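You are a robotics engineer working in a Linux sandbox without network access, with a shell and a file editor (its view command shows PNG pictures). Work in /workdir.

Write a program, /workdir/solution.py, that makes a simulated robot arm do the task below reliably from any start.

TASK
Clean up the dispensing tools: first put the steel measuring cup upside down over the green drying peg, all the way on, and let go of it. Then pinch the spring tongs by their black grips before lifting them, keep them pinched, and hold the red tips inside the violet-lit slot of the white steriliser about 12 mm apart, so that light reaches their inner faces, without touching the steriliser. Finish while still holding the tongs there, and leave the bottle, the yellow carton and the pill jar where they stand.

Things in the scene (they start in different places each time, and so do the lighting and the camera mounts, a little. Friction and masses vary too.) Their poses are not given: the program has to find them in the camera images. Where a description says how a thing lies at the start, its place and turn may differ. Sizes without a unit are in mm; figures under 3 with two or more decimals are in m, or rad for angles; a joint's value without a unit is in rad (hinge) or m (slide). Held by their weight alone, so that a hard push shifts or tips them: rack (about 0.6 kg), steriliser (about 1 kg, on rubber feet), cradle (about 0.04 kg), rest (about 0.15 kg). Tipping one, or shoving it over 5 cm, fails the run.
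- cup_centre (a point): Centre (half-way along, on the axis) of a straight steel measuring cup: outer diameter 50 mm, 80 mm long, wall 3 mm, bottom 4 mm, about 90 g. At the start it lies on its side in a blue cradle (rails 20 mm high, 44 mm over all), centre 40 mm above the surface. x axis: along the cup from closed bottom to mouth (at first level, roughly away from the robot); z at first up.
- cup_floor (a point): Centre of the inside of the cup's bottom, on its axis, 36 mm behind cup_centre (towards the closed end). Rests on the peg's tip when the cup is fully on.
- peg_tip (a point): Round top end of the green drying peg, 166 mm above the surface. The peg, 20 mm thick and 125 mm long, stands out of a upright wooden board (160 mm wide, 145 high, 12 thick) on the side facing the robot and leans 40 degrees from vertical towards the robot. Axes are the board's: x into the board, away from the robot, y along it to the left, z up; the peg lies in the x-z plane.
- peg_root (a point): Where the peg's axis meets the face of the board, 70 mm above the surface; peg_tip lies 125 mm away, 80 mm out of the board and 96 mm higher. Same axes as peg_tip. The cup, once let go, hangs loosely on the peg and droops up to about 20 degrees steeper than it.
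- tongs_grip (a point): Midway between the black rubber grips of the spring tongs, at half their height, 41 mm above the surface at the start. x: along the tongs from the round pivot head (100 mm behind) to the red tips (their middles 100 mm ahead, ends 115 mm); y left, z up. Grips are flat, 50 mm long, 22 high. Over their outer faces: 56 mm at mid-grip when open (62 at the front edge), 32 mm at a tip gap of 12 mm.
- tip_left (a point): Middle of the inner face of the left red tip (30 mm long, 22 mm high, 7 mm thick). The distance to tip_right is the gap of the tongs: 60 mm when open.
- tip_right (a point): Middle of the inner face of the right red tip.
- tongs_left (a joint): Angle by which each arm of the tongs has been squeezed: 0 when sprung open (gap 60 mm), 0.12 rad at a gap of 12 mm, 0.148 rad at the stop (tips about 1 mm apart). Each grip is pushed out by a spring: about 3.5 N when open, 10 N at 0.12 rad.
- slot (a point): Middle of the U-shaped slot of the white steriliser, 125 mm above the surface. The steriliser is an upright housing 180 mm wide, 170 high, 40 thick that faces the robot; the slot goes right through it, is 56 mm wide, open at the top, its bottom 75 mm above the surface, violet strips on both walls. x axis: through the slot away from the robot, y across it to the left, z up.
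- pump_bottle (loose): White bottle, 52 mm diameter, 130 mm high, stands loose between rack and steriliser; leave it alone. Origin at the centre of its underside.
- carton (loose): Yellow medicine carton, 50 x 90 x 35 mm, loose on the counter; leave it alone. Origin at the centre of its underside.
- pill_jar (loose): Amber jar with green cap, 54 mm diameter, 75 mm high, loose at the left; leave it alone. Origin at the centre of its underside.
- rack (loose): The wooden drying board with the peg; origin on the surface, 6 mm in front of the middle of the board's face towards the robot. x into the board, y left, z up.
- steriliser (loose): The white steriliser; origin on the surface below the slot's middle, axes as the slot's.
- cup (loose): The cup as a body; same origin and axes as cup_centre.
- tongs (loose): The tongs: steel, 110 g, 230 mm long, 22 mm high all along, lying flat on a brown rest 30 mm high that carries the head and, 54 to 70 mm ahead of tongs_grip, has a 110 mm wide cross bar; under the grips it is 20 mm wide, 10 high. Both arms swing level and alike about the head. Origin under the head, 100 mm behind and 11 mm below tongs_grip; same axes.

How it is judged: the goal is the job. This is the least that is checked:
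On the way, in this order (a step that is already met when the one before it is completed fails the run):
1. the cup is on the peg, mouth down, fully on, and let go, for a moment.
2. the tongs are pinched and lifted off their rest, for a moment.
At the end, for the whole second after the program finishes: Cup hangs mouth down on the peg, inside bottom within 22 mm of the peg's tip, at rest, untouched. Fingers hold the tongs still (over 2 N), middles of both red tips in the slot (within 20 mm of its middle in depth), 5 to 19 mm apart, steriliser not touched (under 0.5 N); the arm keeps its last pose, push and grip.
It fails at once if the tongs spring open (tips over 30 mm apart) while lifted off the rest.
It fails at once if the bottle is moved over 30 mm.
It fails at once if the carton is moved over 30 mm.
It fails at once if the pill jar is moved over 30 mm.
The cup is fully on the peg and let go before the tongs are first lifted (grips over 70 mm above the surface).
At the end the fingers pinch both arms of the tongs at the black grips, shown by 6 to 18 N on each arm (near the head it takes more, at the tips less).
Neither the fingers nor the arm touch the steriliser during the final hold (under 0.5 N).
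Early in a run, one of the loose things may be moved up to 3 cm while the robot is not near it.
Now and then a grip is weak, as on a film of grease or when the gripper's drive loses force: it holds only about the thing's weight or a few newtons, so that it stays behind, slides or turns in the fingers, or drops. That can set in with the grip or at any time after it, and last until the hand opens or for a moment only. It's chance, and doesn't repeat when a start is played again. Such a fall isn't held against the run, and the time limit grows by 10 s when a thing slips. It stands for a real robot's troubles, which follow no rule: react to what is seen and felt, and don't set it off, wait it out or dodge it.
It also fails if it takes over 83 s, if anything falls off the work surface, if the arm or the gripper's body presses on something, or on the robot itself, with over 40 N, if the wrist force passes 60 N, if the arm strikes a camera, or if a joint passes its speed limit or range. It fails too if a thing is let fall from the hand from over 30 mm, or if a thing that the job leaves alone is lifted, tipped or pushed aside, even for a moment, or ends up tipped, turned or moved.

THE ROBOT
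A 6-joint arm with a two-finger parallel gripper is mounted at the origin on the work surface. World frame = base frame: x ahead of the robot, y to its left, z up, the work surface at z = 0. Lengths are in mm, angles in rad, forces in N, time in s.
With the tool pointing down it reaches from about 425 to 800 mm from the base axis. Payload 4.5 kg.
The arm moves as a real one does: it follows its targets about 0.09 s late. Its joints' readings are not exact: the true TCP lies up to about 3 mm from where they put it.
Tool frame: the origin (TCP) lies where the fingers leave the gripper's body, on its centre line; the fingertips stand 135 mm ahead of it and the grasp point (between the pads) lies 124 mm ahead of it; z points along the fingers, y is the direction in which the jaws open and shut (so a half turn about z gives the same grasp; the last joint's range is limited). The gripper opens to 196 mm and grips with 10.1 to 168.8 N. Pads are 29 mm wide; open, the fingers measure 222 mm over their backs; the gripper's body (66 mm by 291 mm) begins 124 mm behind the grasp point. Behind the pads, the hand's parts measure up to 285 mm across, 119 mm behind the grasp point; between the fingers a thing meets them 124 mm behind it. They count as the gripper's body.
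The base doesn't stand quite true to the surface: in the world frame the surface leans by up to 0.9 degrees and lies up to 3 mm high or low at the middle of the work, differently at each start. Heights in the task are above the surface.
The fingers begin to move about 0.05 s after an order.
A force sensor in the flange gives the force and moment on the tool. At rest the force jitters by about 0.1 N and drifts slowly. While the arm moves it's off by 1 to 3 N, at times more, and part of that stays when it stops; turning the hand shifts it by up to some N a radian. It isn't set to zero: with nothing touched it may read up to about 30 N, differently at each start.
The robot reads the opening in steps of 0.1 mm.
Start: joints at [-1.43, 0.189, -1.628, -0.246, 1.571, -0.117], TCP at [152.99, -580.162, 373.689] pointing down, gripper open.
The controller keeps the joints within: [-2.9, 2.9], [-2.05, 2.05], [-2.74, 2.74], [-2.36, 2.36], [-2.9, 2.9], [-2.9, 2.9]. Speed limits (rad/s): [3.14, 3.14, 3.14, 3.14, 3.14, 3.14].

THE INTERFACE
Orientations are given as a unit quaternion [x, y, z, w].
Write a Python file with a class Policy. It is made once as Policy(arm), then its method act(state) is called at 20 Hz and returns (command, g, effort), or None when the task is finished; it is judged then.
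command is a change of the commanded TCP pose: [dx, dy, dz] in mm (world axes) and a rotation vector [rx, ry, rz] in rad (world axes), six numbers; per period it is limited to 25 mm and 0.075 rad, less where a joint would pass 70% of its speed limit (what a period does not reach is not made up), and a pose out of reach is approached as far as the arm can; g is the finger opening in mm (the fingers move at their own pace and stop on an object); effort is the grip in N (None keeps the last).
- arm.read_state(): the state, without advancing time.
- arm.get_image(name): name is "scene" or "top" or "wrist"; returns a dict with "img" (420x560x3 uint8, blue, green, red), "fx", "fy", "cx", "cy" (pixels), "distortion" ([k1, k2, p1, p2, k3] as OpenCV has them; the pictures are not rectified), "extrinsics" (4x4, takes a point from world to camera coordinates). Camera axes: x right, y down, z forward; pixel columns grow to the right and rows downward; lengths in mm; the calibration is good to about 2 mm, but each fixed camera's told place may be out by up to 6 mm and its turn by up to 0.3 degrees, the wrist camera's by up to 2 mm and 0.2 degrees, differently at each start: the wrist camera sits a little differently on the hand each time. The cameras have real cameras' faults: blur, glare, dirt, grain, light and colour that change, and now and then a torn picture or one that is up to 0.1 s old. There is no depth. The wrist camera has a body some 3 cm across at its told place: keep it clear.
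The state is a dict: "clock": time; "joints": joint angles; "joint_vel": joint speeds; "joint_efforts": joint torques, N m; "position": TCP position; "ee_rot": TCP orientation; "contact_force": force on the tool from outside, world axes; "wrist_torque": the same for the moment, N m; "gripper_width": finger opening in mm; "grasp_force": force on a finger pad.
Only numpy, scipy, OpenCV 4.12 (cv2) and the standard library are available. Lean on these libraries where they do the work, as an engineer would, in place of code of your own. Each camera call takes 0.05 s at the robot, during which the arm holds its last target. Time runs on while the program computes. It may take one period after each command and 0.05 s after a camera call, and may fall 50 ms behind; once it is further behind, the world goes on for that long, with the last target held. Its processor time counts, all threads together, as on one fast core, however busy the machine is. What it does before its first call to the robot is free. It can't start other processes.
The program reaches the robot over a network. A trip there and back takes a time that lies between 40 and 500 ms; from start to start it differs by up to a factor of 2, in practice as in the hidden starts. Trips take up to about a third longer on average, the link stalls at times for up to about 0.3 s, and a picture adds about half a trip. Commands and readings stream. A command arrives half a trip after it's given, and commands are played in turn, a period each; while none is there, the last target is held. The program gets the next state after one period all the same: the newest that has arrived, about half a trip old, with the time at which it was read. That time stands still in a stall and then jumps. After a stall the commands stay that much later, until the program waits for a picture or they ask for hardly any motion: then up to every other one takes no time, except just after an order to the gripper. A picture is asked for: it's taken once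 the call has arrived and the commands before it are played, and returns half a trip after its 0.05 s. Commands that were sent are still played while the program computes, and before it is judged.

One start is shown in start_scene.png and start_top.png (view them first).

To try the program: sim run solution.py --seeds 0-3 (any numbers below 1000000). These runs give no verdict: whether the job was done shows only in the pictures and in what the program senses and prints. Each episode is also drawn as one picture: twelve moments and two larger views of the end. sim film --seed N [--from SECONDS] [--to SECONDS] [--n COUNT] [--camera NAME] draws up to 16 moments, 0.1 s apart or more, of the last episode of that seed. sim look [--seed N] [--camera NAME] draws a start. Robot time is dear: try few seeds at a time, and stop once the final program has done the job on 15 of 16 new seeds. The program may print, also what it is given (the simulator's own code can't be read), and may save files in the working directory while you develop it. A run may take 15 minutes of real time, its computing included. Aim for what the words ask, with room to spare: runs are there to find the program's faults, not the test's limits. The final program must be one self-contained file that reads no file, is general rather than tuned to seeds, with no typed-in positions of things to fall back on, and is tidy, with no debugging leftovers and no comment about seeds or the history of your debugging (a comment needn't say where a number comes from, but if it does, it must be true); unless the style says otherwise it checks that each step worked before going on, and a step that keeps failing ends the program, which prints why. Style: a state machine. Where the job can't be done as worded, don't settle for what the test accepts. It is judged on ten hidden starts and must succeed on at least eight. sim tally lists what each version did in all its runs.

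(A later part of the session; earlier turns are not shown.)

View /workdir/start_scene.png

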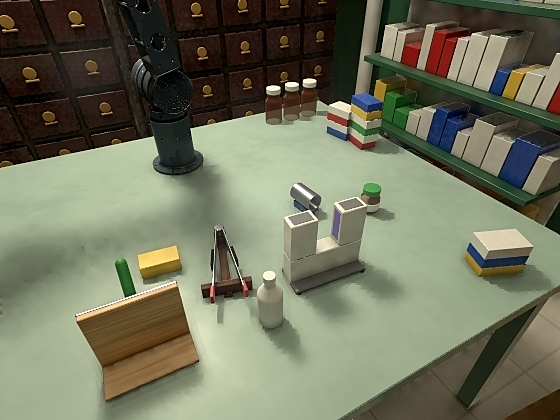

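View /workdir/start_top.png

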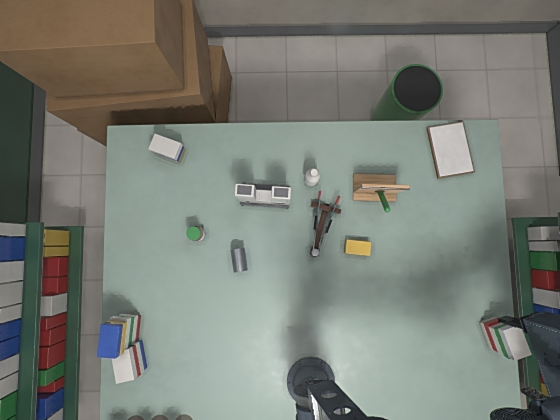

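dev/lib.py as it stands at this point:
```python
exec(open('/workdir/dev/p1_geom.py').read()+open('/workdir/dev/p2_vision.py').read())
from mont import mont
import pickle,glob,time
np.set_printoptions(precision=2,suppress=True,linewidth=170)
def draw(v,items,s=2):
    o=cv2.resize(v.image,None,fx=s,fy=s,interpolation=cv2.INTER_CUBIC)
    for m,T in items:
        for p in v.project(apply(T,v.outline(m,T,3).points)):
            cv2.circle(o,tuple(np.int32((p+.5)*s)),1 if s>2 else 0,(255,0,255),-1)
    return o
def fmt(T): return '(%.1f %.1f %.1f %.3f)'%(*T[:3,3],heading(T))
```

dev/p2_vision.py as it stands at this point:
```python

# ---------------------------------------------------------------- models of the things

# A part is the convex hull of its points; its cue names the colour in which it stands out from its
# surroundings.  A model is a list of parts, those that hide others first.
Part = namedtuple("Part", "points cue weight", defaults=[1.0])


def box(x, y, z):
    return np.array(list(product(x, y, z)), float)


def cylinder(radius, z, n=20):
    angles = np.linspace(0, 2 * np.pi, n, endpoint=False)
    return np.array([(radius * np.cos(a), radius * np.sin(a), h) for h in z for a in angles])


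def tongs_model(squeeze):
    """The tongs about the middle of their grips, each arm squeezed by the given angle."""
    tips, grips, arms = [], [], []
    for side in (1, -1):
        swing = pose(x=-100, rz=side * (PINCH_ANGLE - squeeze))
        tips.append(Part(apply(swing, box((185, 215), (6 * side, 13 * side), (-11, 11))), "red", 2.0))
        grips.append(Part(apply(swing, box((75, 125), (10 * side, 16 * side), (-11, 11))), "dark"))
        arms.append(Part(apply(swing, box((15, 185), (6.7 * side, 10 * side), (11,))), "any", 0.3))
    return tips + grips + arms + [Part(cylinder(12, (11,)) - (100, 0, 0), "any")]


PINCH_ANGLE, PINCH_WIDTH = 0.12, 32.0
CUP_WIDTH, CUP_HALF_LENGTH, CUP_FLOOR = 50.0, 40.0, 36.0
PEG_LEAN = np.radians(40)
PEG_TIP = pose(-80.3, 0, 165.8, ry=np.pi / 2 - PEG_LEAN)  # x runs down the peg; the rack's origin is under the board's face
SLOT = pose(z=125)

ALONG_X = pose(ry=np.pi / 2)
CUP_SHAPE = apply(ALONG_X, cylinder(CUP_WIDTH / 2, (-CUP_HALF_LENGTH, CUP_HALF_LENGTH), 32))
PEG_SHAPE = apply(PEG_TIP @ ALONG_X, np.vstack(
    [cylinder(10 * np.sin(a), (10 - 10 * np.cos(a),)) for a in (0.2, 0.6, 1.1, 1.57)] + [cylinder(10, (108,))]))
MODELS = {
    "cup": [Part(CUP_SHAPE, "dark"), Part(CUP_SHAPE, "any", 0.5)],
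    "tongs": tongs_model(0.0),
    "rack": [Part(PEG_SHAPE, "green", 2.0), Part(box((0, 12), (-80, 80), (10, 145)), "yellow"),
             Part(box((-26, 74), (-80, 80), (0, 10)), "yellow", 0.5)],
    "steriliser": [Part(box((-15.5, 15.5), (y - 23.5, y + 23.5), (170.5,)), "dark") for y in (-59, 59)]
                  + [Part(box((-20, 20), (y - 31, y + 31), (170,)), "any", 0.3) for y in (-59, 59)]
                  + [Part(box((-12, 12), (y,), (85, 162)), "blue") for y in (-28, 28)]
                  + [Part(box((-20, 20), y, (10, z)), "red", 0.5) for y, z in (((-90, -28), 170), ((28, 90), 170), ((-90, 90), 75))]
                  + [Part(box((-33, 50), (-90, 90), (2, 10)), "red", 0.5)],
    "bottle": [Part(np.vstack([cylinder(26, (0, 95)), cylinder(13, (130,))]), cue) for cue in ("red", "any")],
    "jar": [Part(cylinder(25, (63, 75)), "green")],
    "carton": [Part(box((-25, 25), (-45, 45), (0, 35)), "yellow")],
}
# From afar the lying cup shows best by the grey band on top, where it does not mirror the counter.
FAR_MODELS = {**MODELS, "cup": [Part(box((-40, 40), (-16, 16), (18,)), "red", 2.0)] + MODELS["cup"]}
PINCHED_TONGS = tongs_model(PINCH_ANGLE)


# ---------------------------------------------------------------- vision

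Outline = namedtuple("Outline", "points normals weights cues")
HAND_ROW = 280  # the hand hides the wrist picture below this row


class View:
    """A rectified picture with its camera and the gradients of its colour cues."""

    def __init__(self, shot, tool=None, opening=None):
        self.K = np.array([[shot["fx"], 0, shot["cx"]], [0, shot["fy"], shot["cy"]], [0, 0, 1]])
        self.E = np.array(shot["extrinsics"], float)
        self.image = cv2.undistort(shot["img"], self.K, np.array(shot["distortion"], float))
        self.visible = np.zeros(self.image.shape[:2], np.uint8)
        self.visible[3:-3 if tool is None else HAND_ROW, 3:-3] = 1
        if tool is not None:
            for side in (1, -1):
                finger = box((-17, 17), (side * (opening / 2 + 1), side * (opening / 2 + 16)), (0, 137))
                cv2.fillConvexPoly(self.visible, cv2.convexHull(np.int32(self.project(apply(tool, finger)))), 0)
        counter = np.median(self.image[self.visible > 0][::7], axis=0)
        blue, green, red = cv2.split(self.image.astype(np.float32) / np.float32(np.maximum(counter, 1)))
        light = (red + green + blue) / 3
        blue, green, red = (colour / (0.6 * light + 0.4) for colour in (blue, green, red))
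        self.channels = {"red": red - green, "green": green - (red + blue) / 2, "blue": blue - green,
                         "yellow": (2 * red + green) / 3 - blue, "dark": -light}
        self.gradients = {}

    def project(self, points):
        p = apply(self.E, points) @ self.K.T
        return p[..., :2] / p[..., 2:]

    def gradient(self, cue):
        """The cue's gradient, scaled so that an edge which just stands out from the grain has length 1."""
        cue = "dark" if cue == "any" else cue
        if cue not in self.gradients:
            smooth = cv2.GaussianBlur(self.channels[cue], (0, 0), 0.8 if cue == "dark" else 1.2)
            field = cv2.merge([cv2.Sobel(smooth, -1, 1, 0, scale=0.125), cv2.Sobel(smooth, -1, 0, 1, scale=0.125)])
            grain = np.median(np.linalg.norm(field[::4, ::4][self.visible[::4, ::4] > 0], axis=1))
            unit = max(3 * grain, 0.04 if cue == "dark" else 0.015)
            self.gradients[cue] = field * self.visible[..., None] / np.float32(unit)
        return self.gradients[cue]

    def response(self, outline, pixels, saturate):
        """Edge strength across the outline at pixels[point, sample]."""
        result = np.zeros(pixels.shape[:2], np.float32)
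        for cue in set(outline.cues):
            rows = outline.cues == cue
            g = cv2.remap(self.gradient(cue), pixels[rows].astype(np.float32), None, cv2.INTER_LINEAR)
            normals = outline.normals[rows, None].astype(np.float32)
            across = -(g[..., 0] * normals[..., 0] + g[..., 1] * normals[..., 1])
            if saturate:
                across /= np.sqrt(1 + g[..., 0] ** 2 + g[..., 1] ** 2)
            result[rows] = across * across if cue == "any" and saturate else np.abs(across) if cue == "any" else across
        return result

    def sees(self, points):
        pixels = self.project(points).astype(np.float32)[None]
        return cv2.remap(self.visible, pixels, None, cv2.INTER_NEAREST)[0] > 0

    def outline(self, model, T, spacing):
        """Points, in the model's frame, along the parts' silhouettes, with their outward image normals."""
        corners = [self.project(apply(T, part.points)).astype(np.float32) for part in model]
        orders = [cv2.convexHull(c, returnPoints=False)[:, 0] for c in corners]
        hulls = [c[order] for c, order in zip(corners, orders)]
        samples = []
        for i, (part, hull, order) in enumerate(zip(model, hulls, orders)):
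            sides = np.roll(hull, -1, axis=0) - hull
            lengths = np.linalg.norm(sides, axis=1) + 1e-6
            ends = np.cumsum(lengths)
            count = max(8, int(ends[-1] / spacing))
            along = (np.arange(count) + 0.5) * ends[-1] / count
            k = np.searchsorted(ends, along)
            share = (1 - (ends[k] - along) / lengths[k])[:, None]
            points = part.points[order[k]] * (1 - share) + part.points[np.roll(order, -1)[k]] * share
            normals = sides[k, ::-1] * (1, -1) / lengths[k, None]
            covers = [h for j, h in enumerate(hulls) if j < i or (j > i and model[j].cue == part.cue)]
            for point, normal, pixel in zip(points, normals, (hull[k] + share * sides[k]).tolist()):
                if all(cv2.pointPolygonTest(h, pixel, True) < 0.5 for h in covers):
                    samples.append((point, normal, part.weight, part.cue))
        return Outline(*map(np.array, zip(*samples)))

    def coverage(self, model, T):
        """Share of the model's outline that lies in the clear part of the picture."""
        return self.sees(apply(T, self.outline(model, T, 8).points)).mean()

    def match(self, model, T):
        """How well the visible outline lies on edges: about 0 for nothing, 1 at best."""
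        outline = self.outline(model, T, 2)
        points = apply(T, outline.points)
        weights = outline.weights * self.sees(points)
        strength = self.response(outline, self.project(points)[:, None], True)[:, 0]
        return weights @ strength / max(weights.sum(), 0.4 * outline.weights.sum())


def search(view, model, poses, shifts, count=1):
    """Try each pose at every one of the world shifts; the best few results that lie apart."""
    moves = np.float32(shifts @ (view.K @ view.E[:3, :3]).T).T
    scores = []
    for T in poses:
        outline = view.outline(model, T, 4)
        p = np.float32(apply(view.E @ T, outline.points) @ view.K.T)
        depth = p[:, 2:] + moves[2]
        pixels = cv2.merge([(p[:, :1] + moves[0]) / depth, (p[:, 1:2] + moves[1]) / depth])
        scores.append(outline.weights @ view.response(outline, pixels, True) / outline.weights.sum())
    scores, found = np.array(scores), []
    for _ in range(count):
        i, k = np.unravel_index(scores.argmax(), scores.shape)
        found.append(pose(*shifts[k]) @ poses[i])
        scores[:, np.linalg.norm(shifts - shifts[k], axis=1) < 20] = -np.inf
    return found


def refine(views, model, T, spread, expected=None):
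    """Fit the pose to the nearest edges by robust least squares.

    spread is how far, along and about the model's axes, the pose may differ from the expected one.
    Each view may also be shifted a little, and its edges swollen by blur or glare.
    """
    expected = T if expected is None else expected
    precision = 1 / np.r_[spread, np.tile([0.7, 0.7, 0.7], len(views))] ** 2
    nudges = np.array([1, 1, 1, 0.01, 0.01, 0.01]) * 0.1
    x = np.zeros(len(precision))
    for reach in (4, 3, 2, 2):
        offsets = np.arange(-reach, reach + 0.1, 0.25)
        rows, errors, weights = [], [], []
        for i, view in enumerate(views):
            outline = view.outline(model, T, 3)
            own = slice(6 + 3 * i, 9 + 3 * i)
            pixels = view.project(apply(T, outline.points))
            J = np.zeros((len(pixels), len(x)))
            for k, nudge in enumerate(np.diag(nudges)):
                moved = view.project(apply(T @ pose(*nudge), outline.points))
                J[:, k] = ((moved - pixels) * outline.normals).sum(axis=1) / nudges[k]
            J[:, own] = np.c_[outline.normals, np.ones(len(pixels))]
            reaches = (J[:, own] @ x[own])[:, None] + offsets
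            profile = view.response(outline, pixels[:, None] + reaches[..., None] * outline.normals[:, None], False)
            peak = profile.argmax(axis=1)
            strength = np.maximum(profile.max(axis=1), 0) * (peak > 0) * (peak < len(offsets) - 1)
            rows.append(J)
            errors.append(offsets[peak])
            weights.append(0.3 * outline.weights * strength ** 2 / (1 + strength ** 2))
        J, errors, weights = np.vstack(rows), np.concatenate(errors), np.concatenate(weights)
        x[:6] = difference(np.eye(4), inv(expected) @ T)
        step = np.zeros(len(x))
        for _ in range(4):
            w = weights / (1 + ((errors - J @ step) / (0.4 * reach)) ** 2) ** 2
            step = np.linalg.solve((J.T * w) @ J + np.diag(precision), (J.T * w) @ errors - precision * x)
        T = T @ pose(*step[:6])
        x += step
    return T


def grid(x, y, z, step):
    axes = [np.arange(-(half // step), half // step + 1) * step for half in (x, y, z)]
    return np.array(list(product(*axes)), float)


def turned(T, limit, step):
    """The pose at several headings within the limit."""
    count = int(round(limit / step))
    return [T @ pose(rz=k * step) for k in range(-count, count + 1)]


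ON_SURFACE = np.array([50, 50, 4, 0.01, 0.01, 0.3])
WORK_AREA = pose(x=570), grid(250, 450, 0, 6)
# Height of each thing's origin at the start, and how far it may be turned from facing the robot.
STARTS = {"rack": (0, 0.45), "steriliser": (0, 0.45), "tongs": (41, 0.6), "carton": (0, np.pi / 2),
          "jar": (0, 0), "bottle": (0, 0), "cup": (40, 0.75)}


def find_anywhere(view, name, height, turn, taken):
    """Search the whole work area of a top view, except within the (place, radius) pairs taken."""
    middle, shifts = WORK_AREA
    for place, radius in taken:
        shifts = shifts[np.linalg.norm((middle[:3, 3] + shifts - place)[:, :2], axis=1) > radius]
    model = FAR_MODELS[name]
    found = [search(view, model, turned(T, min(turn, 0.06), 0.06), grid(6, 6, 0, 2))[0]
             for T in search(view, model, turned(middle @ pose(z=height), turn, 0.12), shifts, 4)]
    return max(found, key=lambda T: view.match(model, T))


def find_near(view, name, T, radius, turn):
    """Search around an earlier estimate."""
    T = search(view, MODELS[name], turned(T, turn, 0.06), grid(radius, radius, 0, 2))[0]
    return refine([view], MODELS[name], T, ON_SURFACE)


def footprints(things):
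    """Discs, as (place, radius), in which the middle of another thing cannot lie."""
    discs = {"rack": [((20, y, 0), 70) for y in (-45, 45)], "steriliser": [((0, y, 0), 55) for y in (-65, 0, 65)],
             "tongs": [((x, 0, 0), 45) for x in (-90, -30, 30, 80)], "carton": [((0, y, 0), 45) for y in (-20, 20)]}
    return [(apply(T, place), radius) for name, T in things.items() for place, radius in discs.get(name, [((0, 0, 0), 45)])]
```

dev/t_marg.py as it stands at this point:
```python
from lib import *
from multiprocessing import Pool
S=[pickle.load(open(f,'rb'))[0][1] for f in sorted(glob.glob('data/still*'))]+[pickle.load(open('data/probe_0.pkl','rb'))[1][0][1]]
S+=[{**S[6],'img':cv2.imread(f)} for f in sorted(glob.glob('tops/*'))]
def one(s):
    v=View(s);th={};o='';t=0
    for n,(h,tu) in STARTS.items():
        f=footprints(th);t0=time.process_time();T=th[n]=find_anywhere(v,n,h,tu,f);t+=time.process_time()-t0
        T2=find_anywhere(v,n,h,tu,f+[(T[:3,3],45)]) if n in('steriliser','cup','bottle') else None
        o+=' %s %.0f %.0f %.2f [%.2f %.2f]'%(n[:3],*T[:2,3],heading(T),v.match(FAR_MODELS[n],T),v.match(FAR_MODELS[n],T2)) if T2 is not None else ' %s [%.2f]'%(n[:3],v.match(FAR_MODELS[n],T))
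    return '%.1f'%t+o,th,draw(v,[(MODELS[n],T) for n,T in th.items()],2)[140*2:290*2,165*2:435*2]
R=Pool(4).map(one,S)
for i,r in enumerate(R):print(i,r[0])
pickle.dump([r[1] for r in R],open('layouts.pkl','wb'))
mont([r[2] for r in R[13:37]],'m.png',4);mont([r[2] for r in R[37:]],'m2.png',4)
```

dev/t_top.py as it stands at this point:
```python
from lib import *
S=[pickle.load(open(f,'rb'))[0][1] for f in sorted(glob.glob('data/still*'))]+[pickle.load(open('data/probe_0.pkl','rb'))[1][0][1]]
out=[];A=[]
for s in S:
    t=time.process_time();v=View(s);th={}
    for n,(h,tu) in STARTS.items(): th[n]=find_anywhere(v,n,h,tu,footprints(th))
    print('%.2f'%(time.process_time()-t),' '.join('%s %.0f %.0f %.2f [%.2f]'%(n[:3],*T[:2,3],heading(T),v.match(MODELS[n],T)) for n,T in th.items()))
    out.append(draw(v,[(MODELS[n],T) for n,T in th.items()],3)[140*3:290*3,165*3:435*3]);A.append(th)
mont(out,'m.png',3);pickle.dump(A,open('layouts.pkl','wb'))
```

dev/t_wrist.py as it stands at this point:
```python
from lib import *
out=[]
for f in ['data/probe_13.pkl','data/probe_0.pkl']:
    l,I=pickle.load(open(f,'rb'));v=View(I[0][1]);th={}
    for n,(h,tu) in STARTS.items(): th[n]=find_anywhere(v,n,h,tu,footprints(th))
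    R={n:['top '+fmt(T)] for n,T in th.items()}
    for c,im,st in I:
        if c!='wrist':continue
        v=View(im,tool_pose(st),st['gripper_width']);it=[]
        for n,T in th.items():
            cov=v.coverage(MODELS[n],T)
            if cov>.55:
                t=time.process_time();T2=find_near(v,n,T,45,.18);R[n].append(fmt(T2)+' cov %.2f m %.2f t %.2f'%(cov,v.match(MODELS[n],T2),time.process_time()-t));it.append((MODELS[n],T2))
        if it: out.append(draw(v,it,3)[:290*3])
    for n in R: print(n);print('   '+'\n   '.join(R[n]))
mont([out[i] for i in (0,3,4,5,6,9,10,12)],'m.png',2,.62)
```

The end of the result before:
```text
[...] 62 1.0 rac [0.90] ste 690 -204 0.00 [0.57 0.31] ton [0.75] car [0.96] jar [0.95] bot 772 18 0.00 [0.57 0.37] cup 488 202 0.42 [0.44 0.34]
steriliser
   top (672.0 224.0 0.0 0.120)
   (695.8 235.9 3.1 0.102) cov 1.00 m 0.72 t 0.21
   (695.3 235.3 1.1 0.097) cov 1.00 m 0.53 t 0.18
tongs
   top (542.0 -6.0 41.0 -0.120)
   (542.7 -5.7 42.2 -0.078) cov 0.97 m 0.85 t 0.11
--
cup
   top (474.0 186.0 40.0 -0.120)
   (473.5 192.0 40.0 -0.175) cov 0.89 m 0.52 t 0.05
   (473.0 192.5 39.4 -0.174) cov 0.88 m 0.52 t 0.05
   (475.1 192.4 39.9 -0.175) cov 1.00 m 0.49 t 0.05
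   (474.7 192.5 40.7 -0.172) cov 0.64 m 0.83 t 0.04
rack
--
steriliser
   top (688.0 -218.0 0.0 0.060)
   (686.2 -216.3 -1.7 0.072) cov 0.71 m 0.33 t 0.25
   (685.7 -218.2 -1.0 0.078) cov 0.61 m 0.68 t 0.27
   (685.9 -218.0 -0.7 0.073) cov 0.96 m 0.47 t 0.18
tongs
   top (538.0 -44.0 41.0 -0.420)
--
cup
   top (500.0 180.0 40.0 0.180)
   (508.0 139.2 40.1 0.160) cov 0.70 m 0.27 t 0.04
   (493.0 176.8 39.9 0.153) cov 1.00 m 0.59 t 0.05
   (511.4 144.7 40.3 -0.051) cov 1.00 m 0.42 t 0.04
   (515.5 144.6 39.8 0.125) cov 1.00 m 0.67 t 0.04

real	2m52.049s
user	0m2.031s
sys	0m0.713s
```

```bash
cd /workdir/dev; python3 - <<'E'
s=open('p2_vision.py').read()
s=s.replace('''"points cue weight", defaults=[1.0])''','''"points cue weight facing", defaults=[1.0, None])''')
s=s.replace('''# surroundings.  A model is a list of parts, those that hide others first.''','''# surroundings, and a flat part may be visible only from the side it is facing.  The cue "grey" scores
# the colour along the outline and not an edge.  A model lists its parts, those that hide others first.''')
s=s.replace('''[Part(CUP_SHAPE, "dark"), Part(CUP_SHAPE, "any", 0.5)],''','''[Part(box((-34, 34), (-6, 6), (22,)), "grey", 1.5), Part(CUP_SHAPE, "dark"), Part(CUP_SHAPE, "any", 0.5)],''')
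a=s.index("# From afar");b=s.index("PINCHED_TONGS =");s=s[:a]+s[b:]
s=s.replace("FAR_MODELS","MODELS")
s=s.replace('''(85, 162)), "blue") for''','''(85, 162)), "blue", 1.0, (0, -y, 0)) for''')
s=s.replace('''        self.gradients = {}
''','''        self.fields = {}
''').replace("self.gradients","self.fields")
s=s.replace('''    def response(''','''    def greyness(self):
        """Up to 1 where the picture is less green than the counter around it; shadows give 0 or less."""
        if "grey" not in self.fields:
            level = cv2.GaussianBlur(-self.channels["green"], (0, 0), 1.5)
            small = np.uint8(np.clip(128 + 400 * level[::4, ::4], 0, 255))
            around = cv2.resize(np.float32(cv2.medianBlur(small, 25)) - 128, level.shape[::-1]) / 400
            self.fields["grey"] = np.tanh((level - around) / 0.07) * self.visible
        return self.fields["grey"]

    def response(''')
s=s.replace('''            g = cv2.remap(self.gradient(cue), pixels[rows].astype(np.float32), None, cv2.INTER_LINEAR)
''','''            field = self.greyness() if cue == "grey" else self.gradient(cue)
            g = cv2.remap(field, pixels[rows].astype(np.float32), None, cv2.INTER_LINEAR)
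            if cue == "grey":
                result[rows] = g * saturate
                continue
''')
s=s.replace('''        corners = [self''','''        eye = inv(self.E @ T)[:3, 3]
        model = [part for part in model if part.facing is None or (eye - part.points[0]) @ part.facing > 0]
        corners = [self''')
s=s.replace("if j < i or (j > i and model[j].cue == part.cue)]","if j < i or (j > i and model[j].cue == part.cue)]")
open('p2_vision.py','w').write(s)
E
sed -i 's/FAR_MODELS/MODELS/g' t_marg.py
export OMP_NUM_THREADS=1; python3 t_marg.py | sed 's/rac.*cup/cup/' | column -c 200;python3 t_wrist.py | grep -A5 -E "^cup"
```

View /workdir/dev/m2.png

```text
cup
   top (476.0 186.0 40.0 -0.120)
   (473.5 192.0 40.0 -0.175) cov 0.92 m 0.61 t 0.06
   (473.0 192.5 39.4 -0.174) cov 0.95 m 0.61 t 0.07
   (475.1 192.4 39.9 -0.175) cov 1.00 m 0.61 t 0.06
   (474.7 192.5 40.7 -0.172) cov 0.65 m 0.79 t 0.06
--
cup
   top (512.0 144.0 40.0 0.240)
   (490.3 181.6 40.2 0.229) cov 1.00 m 0.32 t 0.06
   (493.0 176.8 39.9 0.153) cov 1.00 m 0.37 t 0.05
   (490.8 179.4 39.1 0.136) cov 1.00 m 0.19 t 0.06
   (494.3 176.0 40.2 0.158) cov 1.00 m 0.27 t 0.06
bash: column: command not found
```

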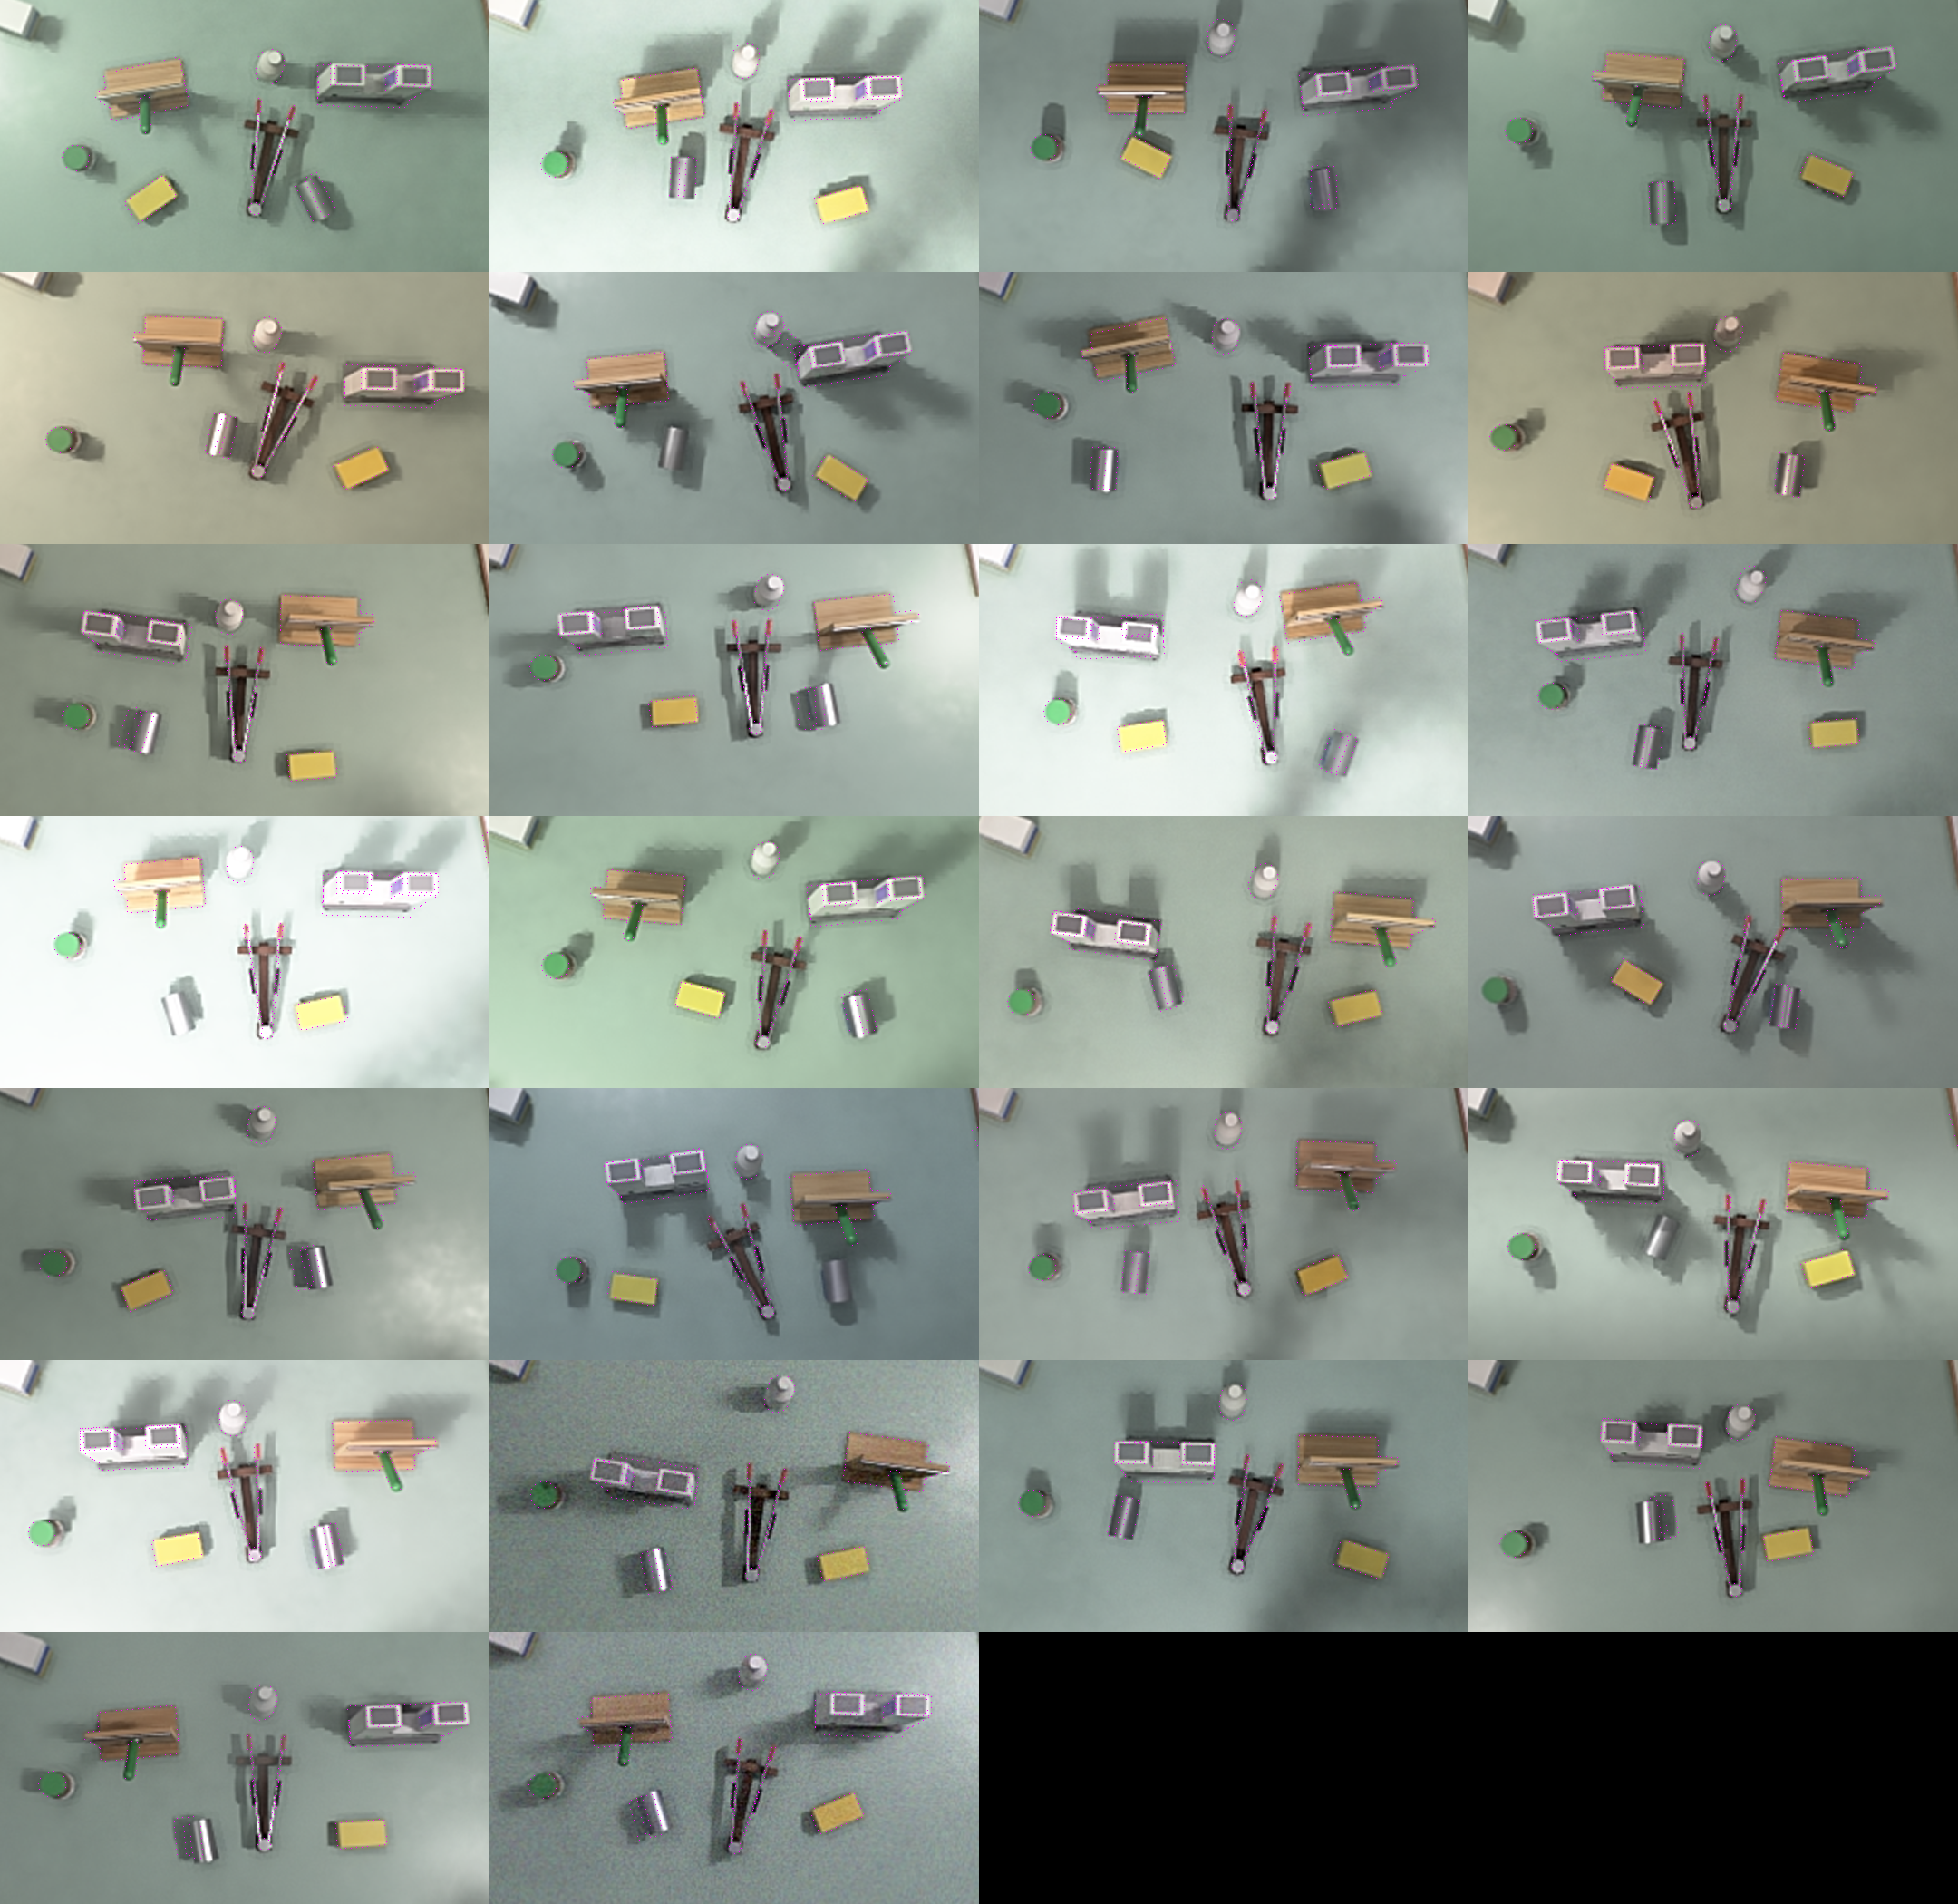

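```bash
cd /workdir/dev; cat > t_cup.py <<'E'
from lib import *
import lib,sys
from multiprocessing import Pool
S=[pickle.load(open(f,'rb'))[0][1] for f in sorted(glob.glob('data/still*'))]+[pickle.load(open('data/probe_0.pkl','rb'))[1][0][1]]
S+=[{**S[6],'img':cv2.imread(f)} for f in sorted(glob.glob('tops/*'))]
A=pickle.load(open('layouts.pkl','rb'))
def one(i):
    v=View(S[i]);th={k:T for k,T in A[i].items() if k!='cup'};f=footprints(th);n='cup'
    T=find_anywhere(v,n,40,.75,f);T2=find_anywhere(v,n,40,.75,f+[(T[:3,3],30)])
    o=draw(v,[(MODELS[n][-1:],T)],4);c=v.project(T[:3,3]).astype(int)
    def parts(T):
        ol=v.outline(MODELS[n],T,2);r=v.response(ol,v.project(apply(T,ol.points))[:,None],True)[:,0]
        return np.array([r[ol.cues==c].mean() for c in sorted(set(ol.cues))])
    return v.match(MODELS[n],T),v.match(MODELS[n],T2),T,T2,o[(c[1]-22)*4:(c[1]+22)*4,(c[0]-22)*4:(c[0]+22)*4],parts(T),parts(T2)
R=Pool(4).map(one,range(len(S)))
for i in np.argsort([r[0]-r[1] for r in R])[:12]:r=R[i];print(i,'%.2f %.2f'%r[:2],fmt(r[2]),fmt(r[3]),r[5],r[6])
print(np.mean([r[5] for r in R],0),np.mean([r[6] for r in R],0))
mont([r[4] for r in R],'m.png',10)
for a,r in zip(A,R):a['cup']=r[2]
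pickle.dump(A,open('layouts.pkl','wb'))
E
python3 - <<'E'
s=open('p2_vision.py').read()
s=s.replace('''[Part(box((-34, 34), (-6, 6), (22,)), "grey", 1.5), Part(CUP_SHAPE, "dark"), Part(CUP_SHAPE, "any", 0.5)],''','''[Part(box((-36, 36), (-5, 5), (22,)), "grey", 1.5), Part(box((-37, 37), (-9, 9), (22,)), "streak"),
            Part(CUP_SHAPE, "dark"), Part(CUP_SHAPE, "any", 0.7)],''')
s=s.replace('''cue = "dark" if cue == "any" else cue''','''cue = "dark" if cue in UNSIGNED else cue''')
s=s.replace('''across * across if cue == "any" and saturate else np.abs(across) if cue == "any" else across''','''across if cue not in UNSIGNED else across * across if saturate else np.abs(across) * (cue == "any")''')
s=s.replace("HAND_ROW = 280",'UNSIGNED = ("any", "streak")\nHAND_ROW = 280')
open('p2_vision.py','w').write(s)
E
export OMP_NUM_THREADS=1; python3 t_cup.py;python3 t_wrist.py | grep -A5 -E "^cup";python3 t_cup.py >/dev/null
```

View /workdir/dev/m.png

```text
23 0.54 0.54 (422.0 160.0 40.0 0.240) (432.0 126.0 40.0 0.300) [0.83 0.91 0.12 0.3 ] [0.42 0.2  0.79 0.79]
61 0.60 0.59 (434.0 128.0 40.0 0.240) (444.0 154.0 40.0 0.180) [0.53 0.27 0.81 0.84] [0.72 0.8  0.35 0.47]
11 0.50 0.48 (520.0 190.0 40.0 -0.120) (516.0 234.0 40.0 -0.060) [0.46 0.18 0.66 0.77] [0.73 0.84 0.11 0.22]
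54 0.57 0.53 (462.0 -154.0 40.0 0.180) (486.0 -152.0 40.0 0.120) [0.38 0.52 0.77 0.57] [0.31 0.46 0.77 0.56]
17 0.61 0.58 (512.0 188.0 40.0 0.180) (502.0 158.0 40.0 0.000) [0.55 0.27 0.85 0.82] [0.77 0.84 0.26 0.45]
10 0.32 0.27 (492.0 -172.0 40.0 0.120) (516.0 -170.0 40.0 0.180) [0.35 0.06 0.28 0.69] [0.19 0.34 0.15 0.44]
30 0.63 0.59 (468.0 248.0 40.0 0.000) (472.0 212.0 40.0 0.060) [0.58 0.65 0.61 0.68] [0.87 0.93 0.18 0.38]
53 0.70 0.63 (498.0 -94.0 40.0 0.240) (504.0 -68.0 40.0 0.180) [0.6  0.55 0.83 0.82] [0.74 0.81 0.46 0.5 ]
24 0.54 0.47 (436.0 -190.0 40.0 0.180) (736.0 -434.0 40.0 0.240) [0.38 0.4  0.73 0.63] [0.3  0.41 0.8  0.27]
56 0.53 0.46 (550.0 152.0 40.0 -0.360) (784.0 -438.0 40.0 0.120) [0.49 0.27 0.7  0.69] [0.23 0.26 0.85 0.47]
12 0.57 0.49 (500.0 180.0 40.0 0.120) (822.0 454.0 40.0 -0.480) [0.47 0.31 0.75 0.78] [0.41 0.52 0.57 0.44]
4 0.69 0.62 (458.0 166.0 40.0 0.000) (460.0 132.0 40.0 0.000) [0.58 0.57 0.84 0.77] [0.8  0.88 0.37 0.39]
[0.58 0.51 0.75 0.75] [0.48 0.55 0.53 0.44]
cup
   top (474.0 186.0 40.0 -0.120)
   (473.5 192.0 40.0 -0.175) cov 0.93 m 0.57 t 0.08
   (473.0 192.6 39.3 -0.175) cov 0.93 m 0.56 t 0.09
   (475.1 192.4 39.9 -0.175) cov 1.00 m 0.58 t 0.10
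   (474.6 192.5 40.7 -0.173) cov 0.62 m 0.73 t 0.08
--
cup
   top (500.0 180.0 40.0 0.120)
   (494.7 166.5 39.4 0.202) cov 0.59 m 0.25 t 0.07
   (493.0 176.8 39.8 0.153) cov 1.00 m 0.38 t 0.07
   (491.0 179.5 39.0 0.140) cov 1.00 m 0.18 t 0.08
   (494.4 176.0 40.2 0.154) cov 1.00 m 0.30 t 0.07
```

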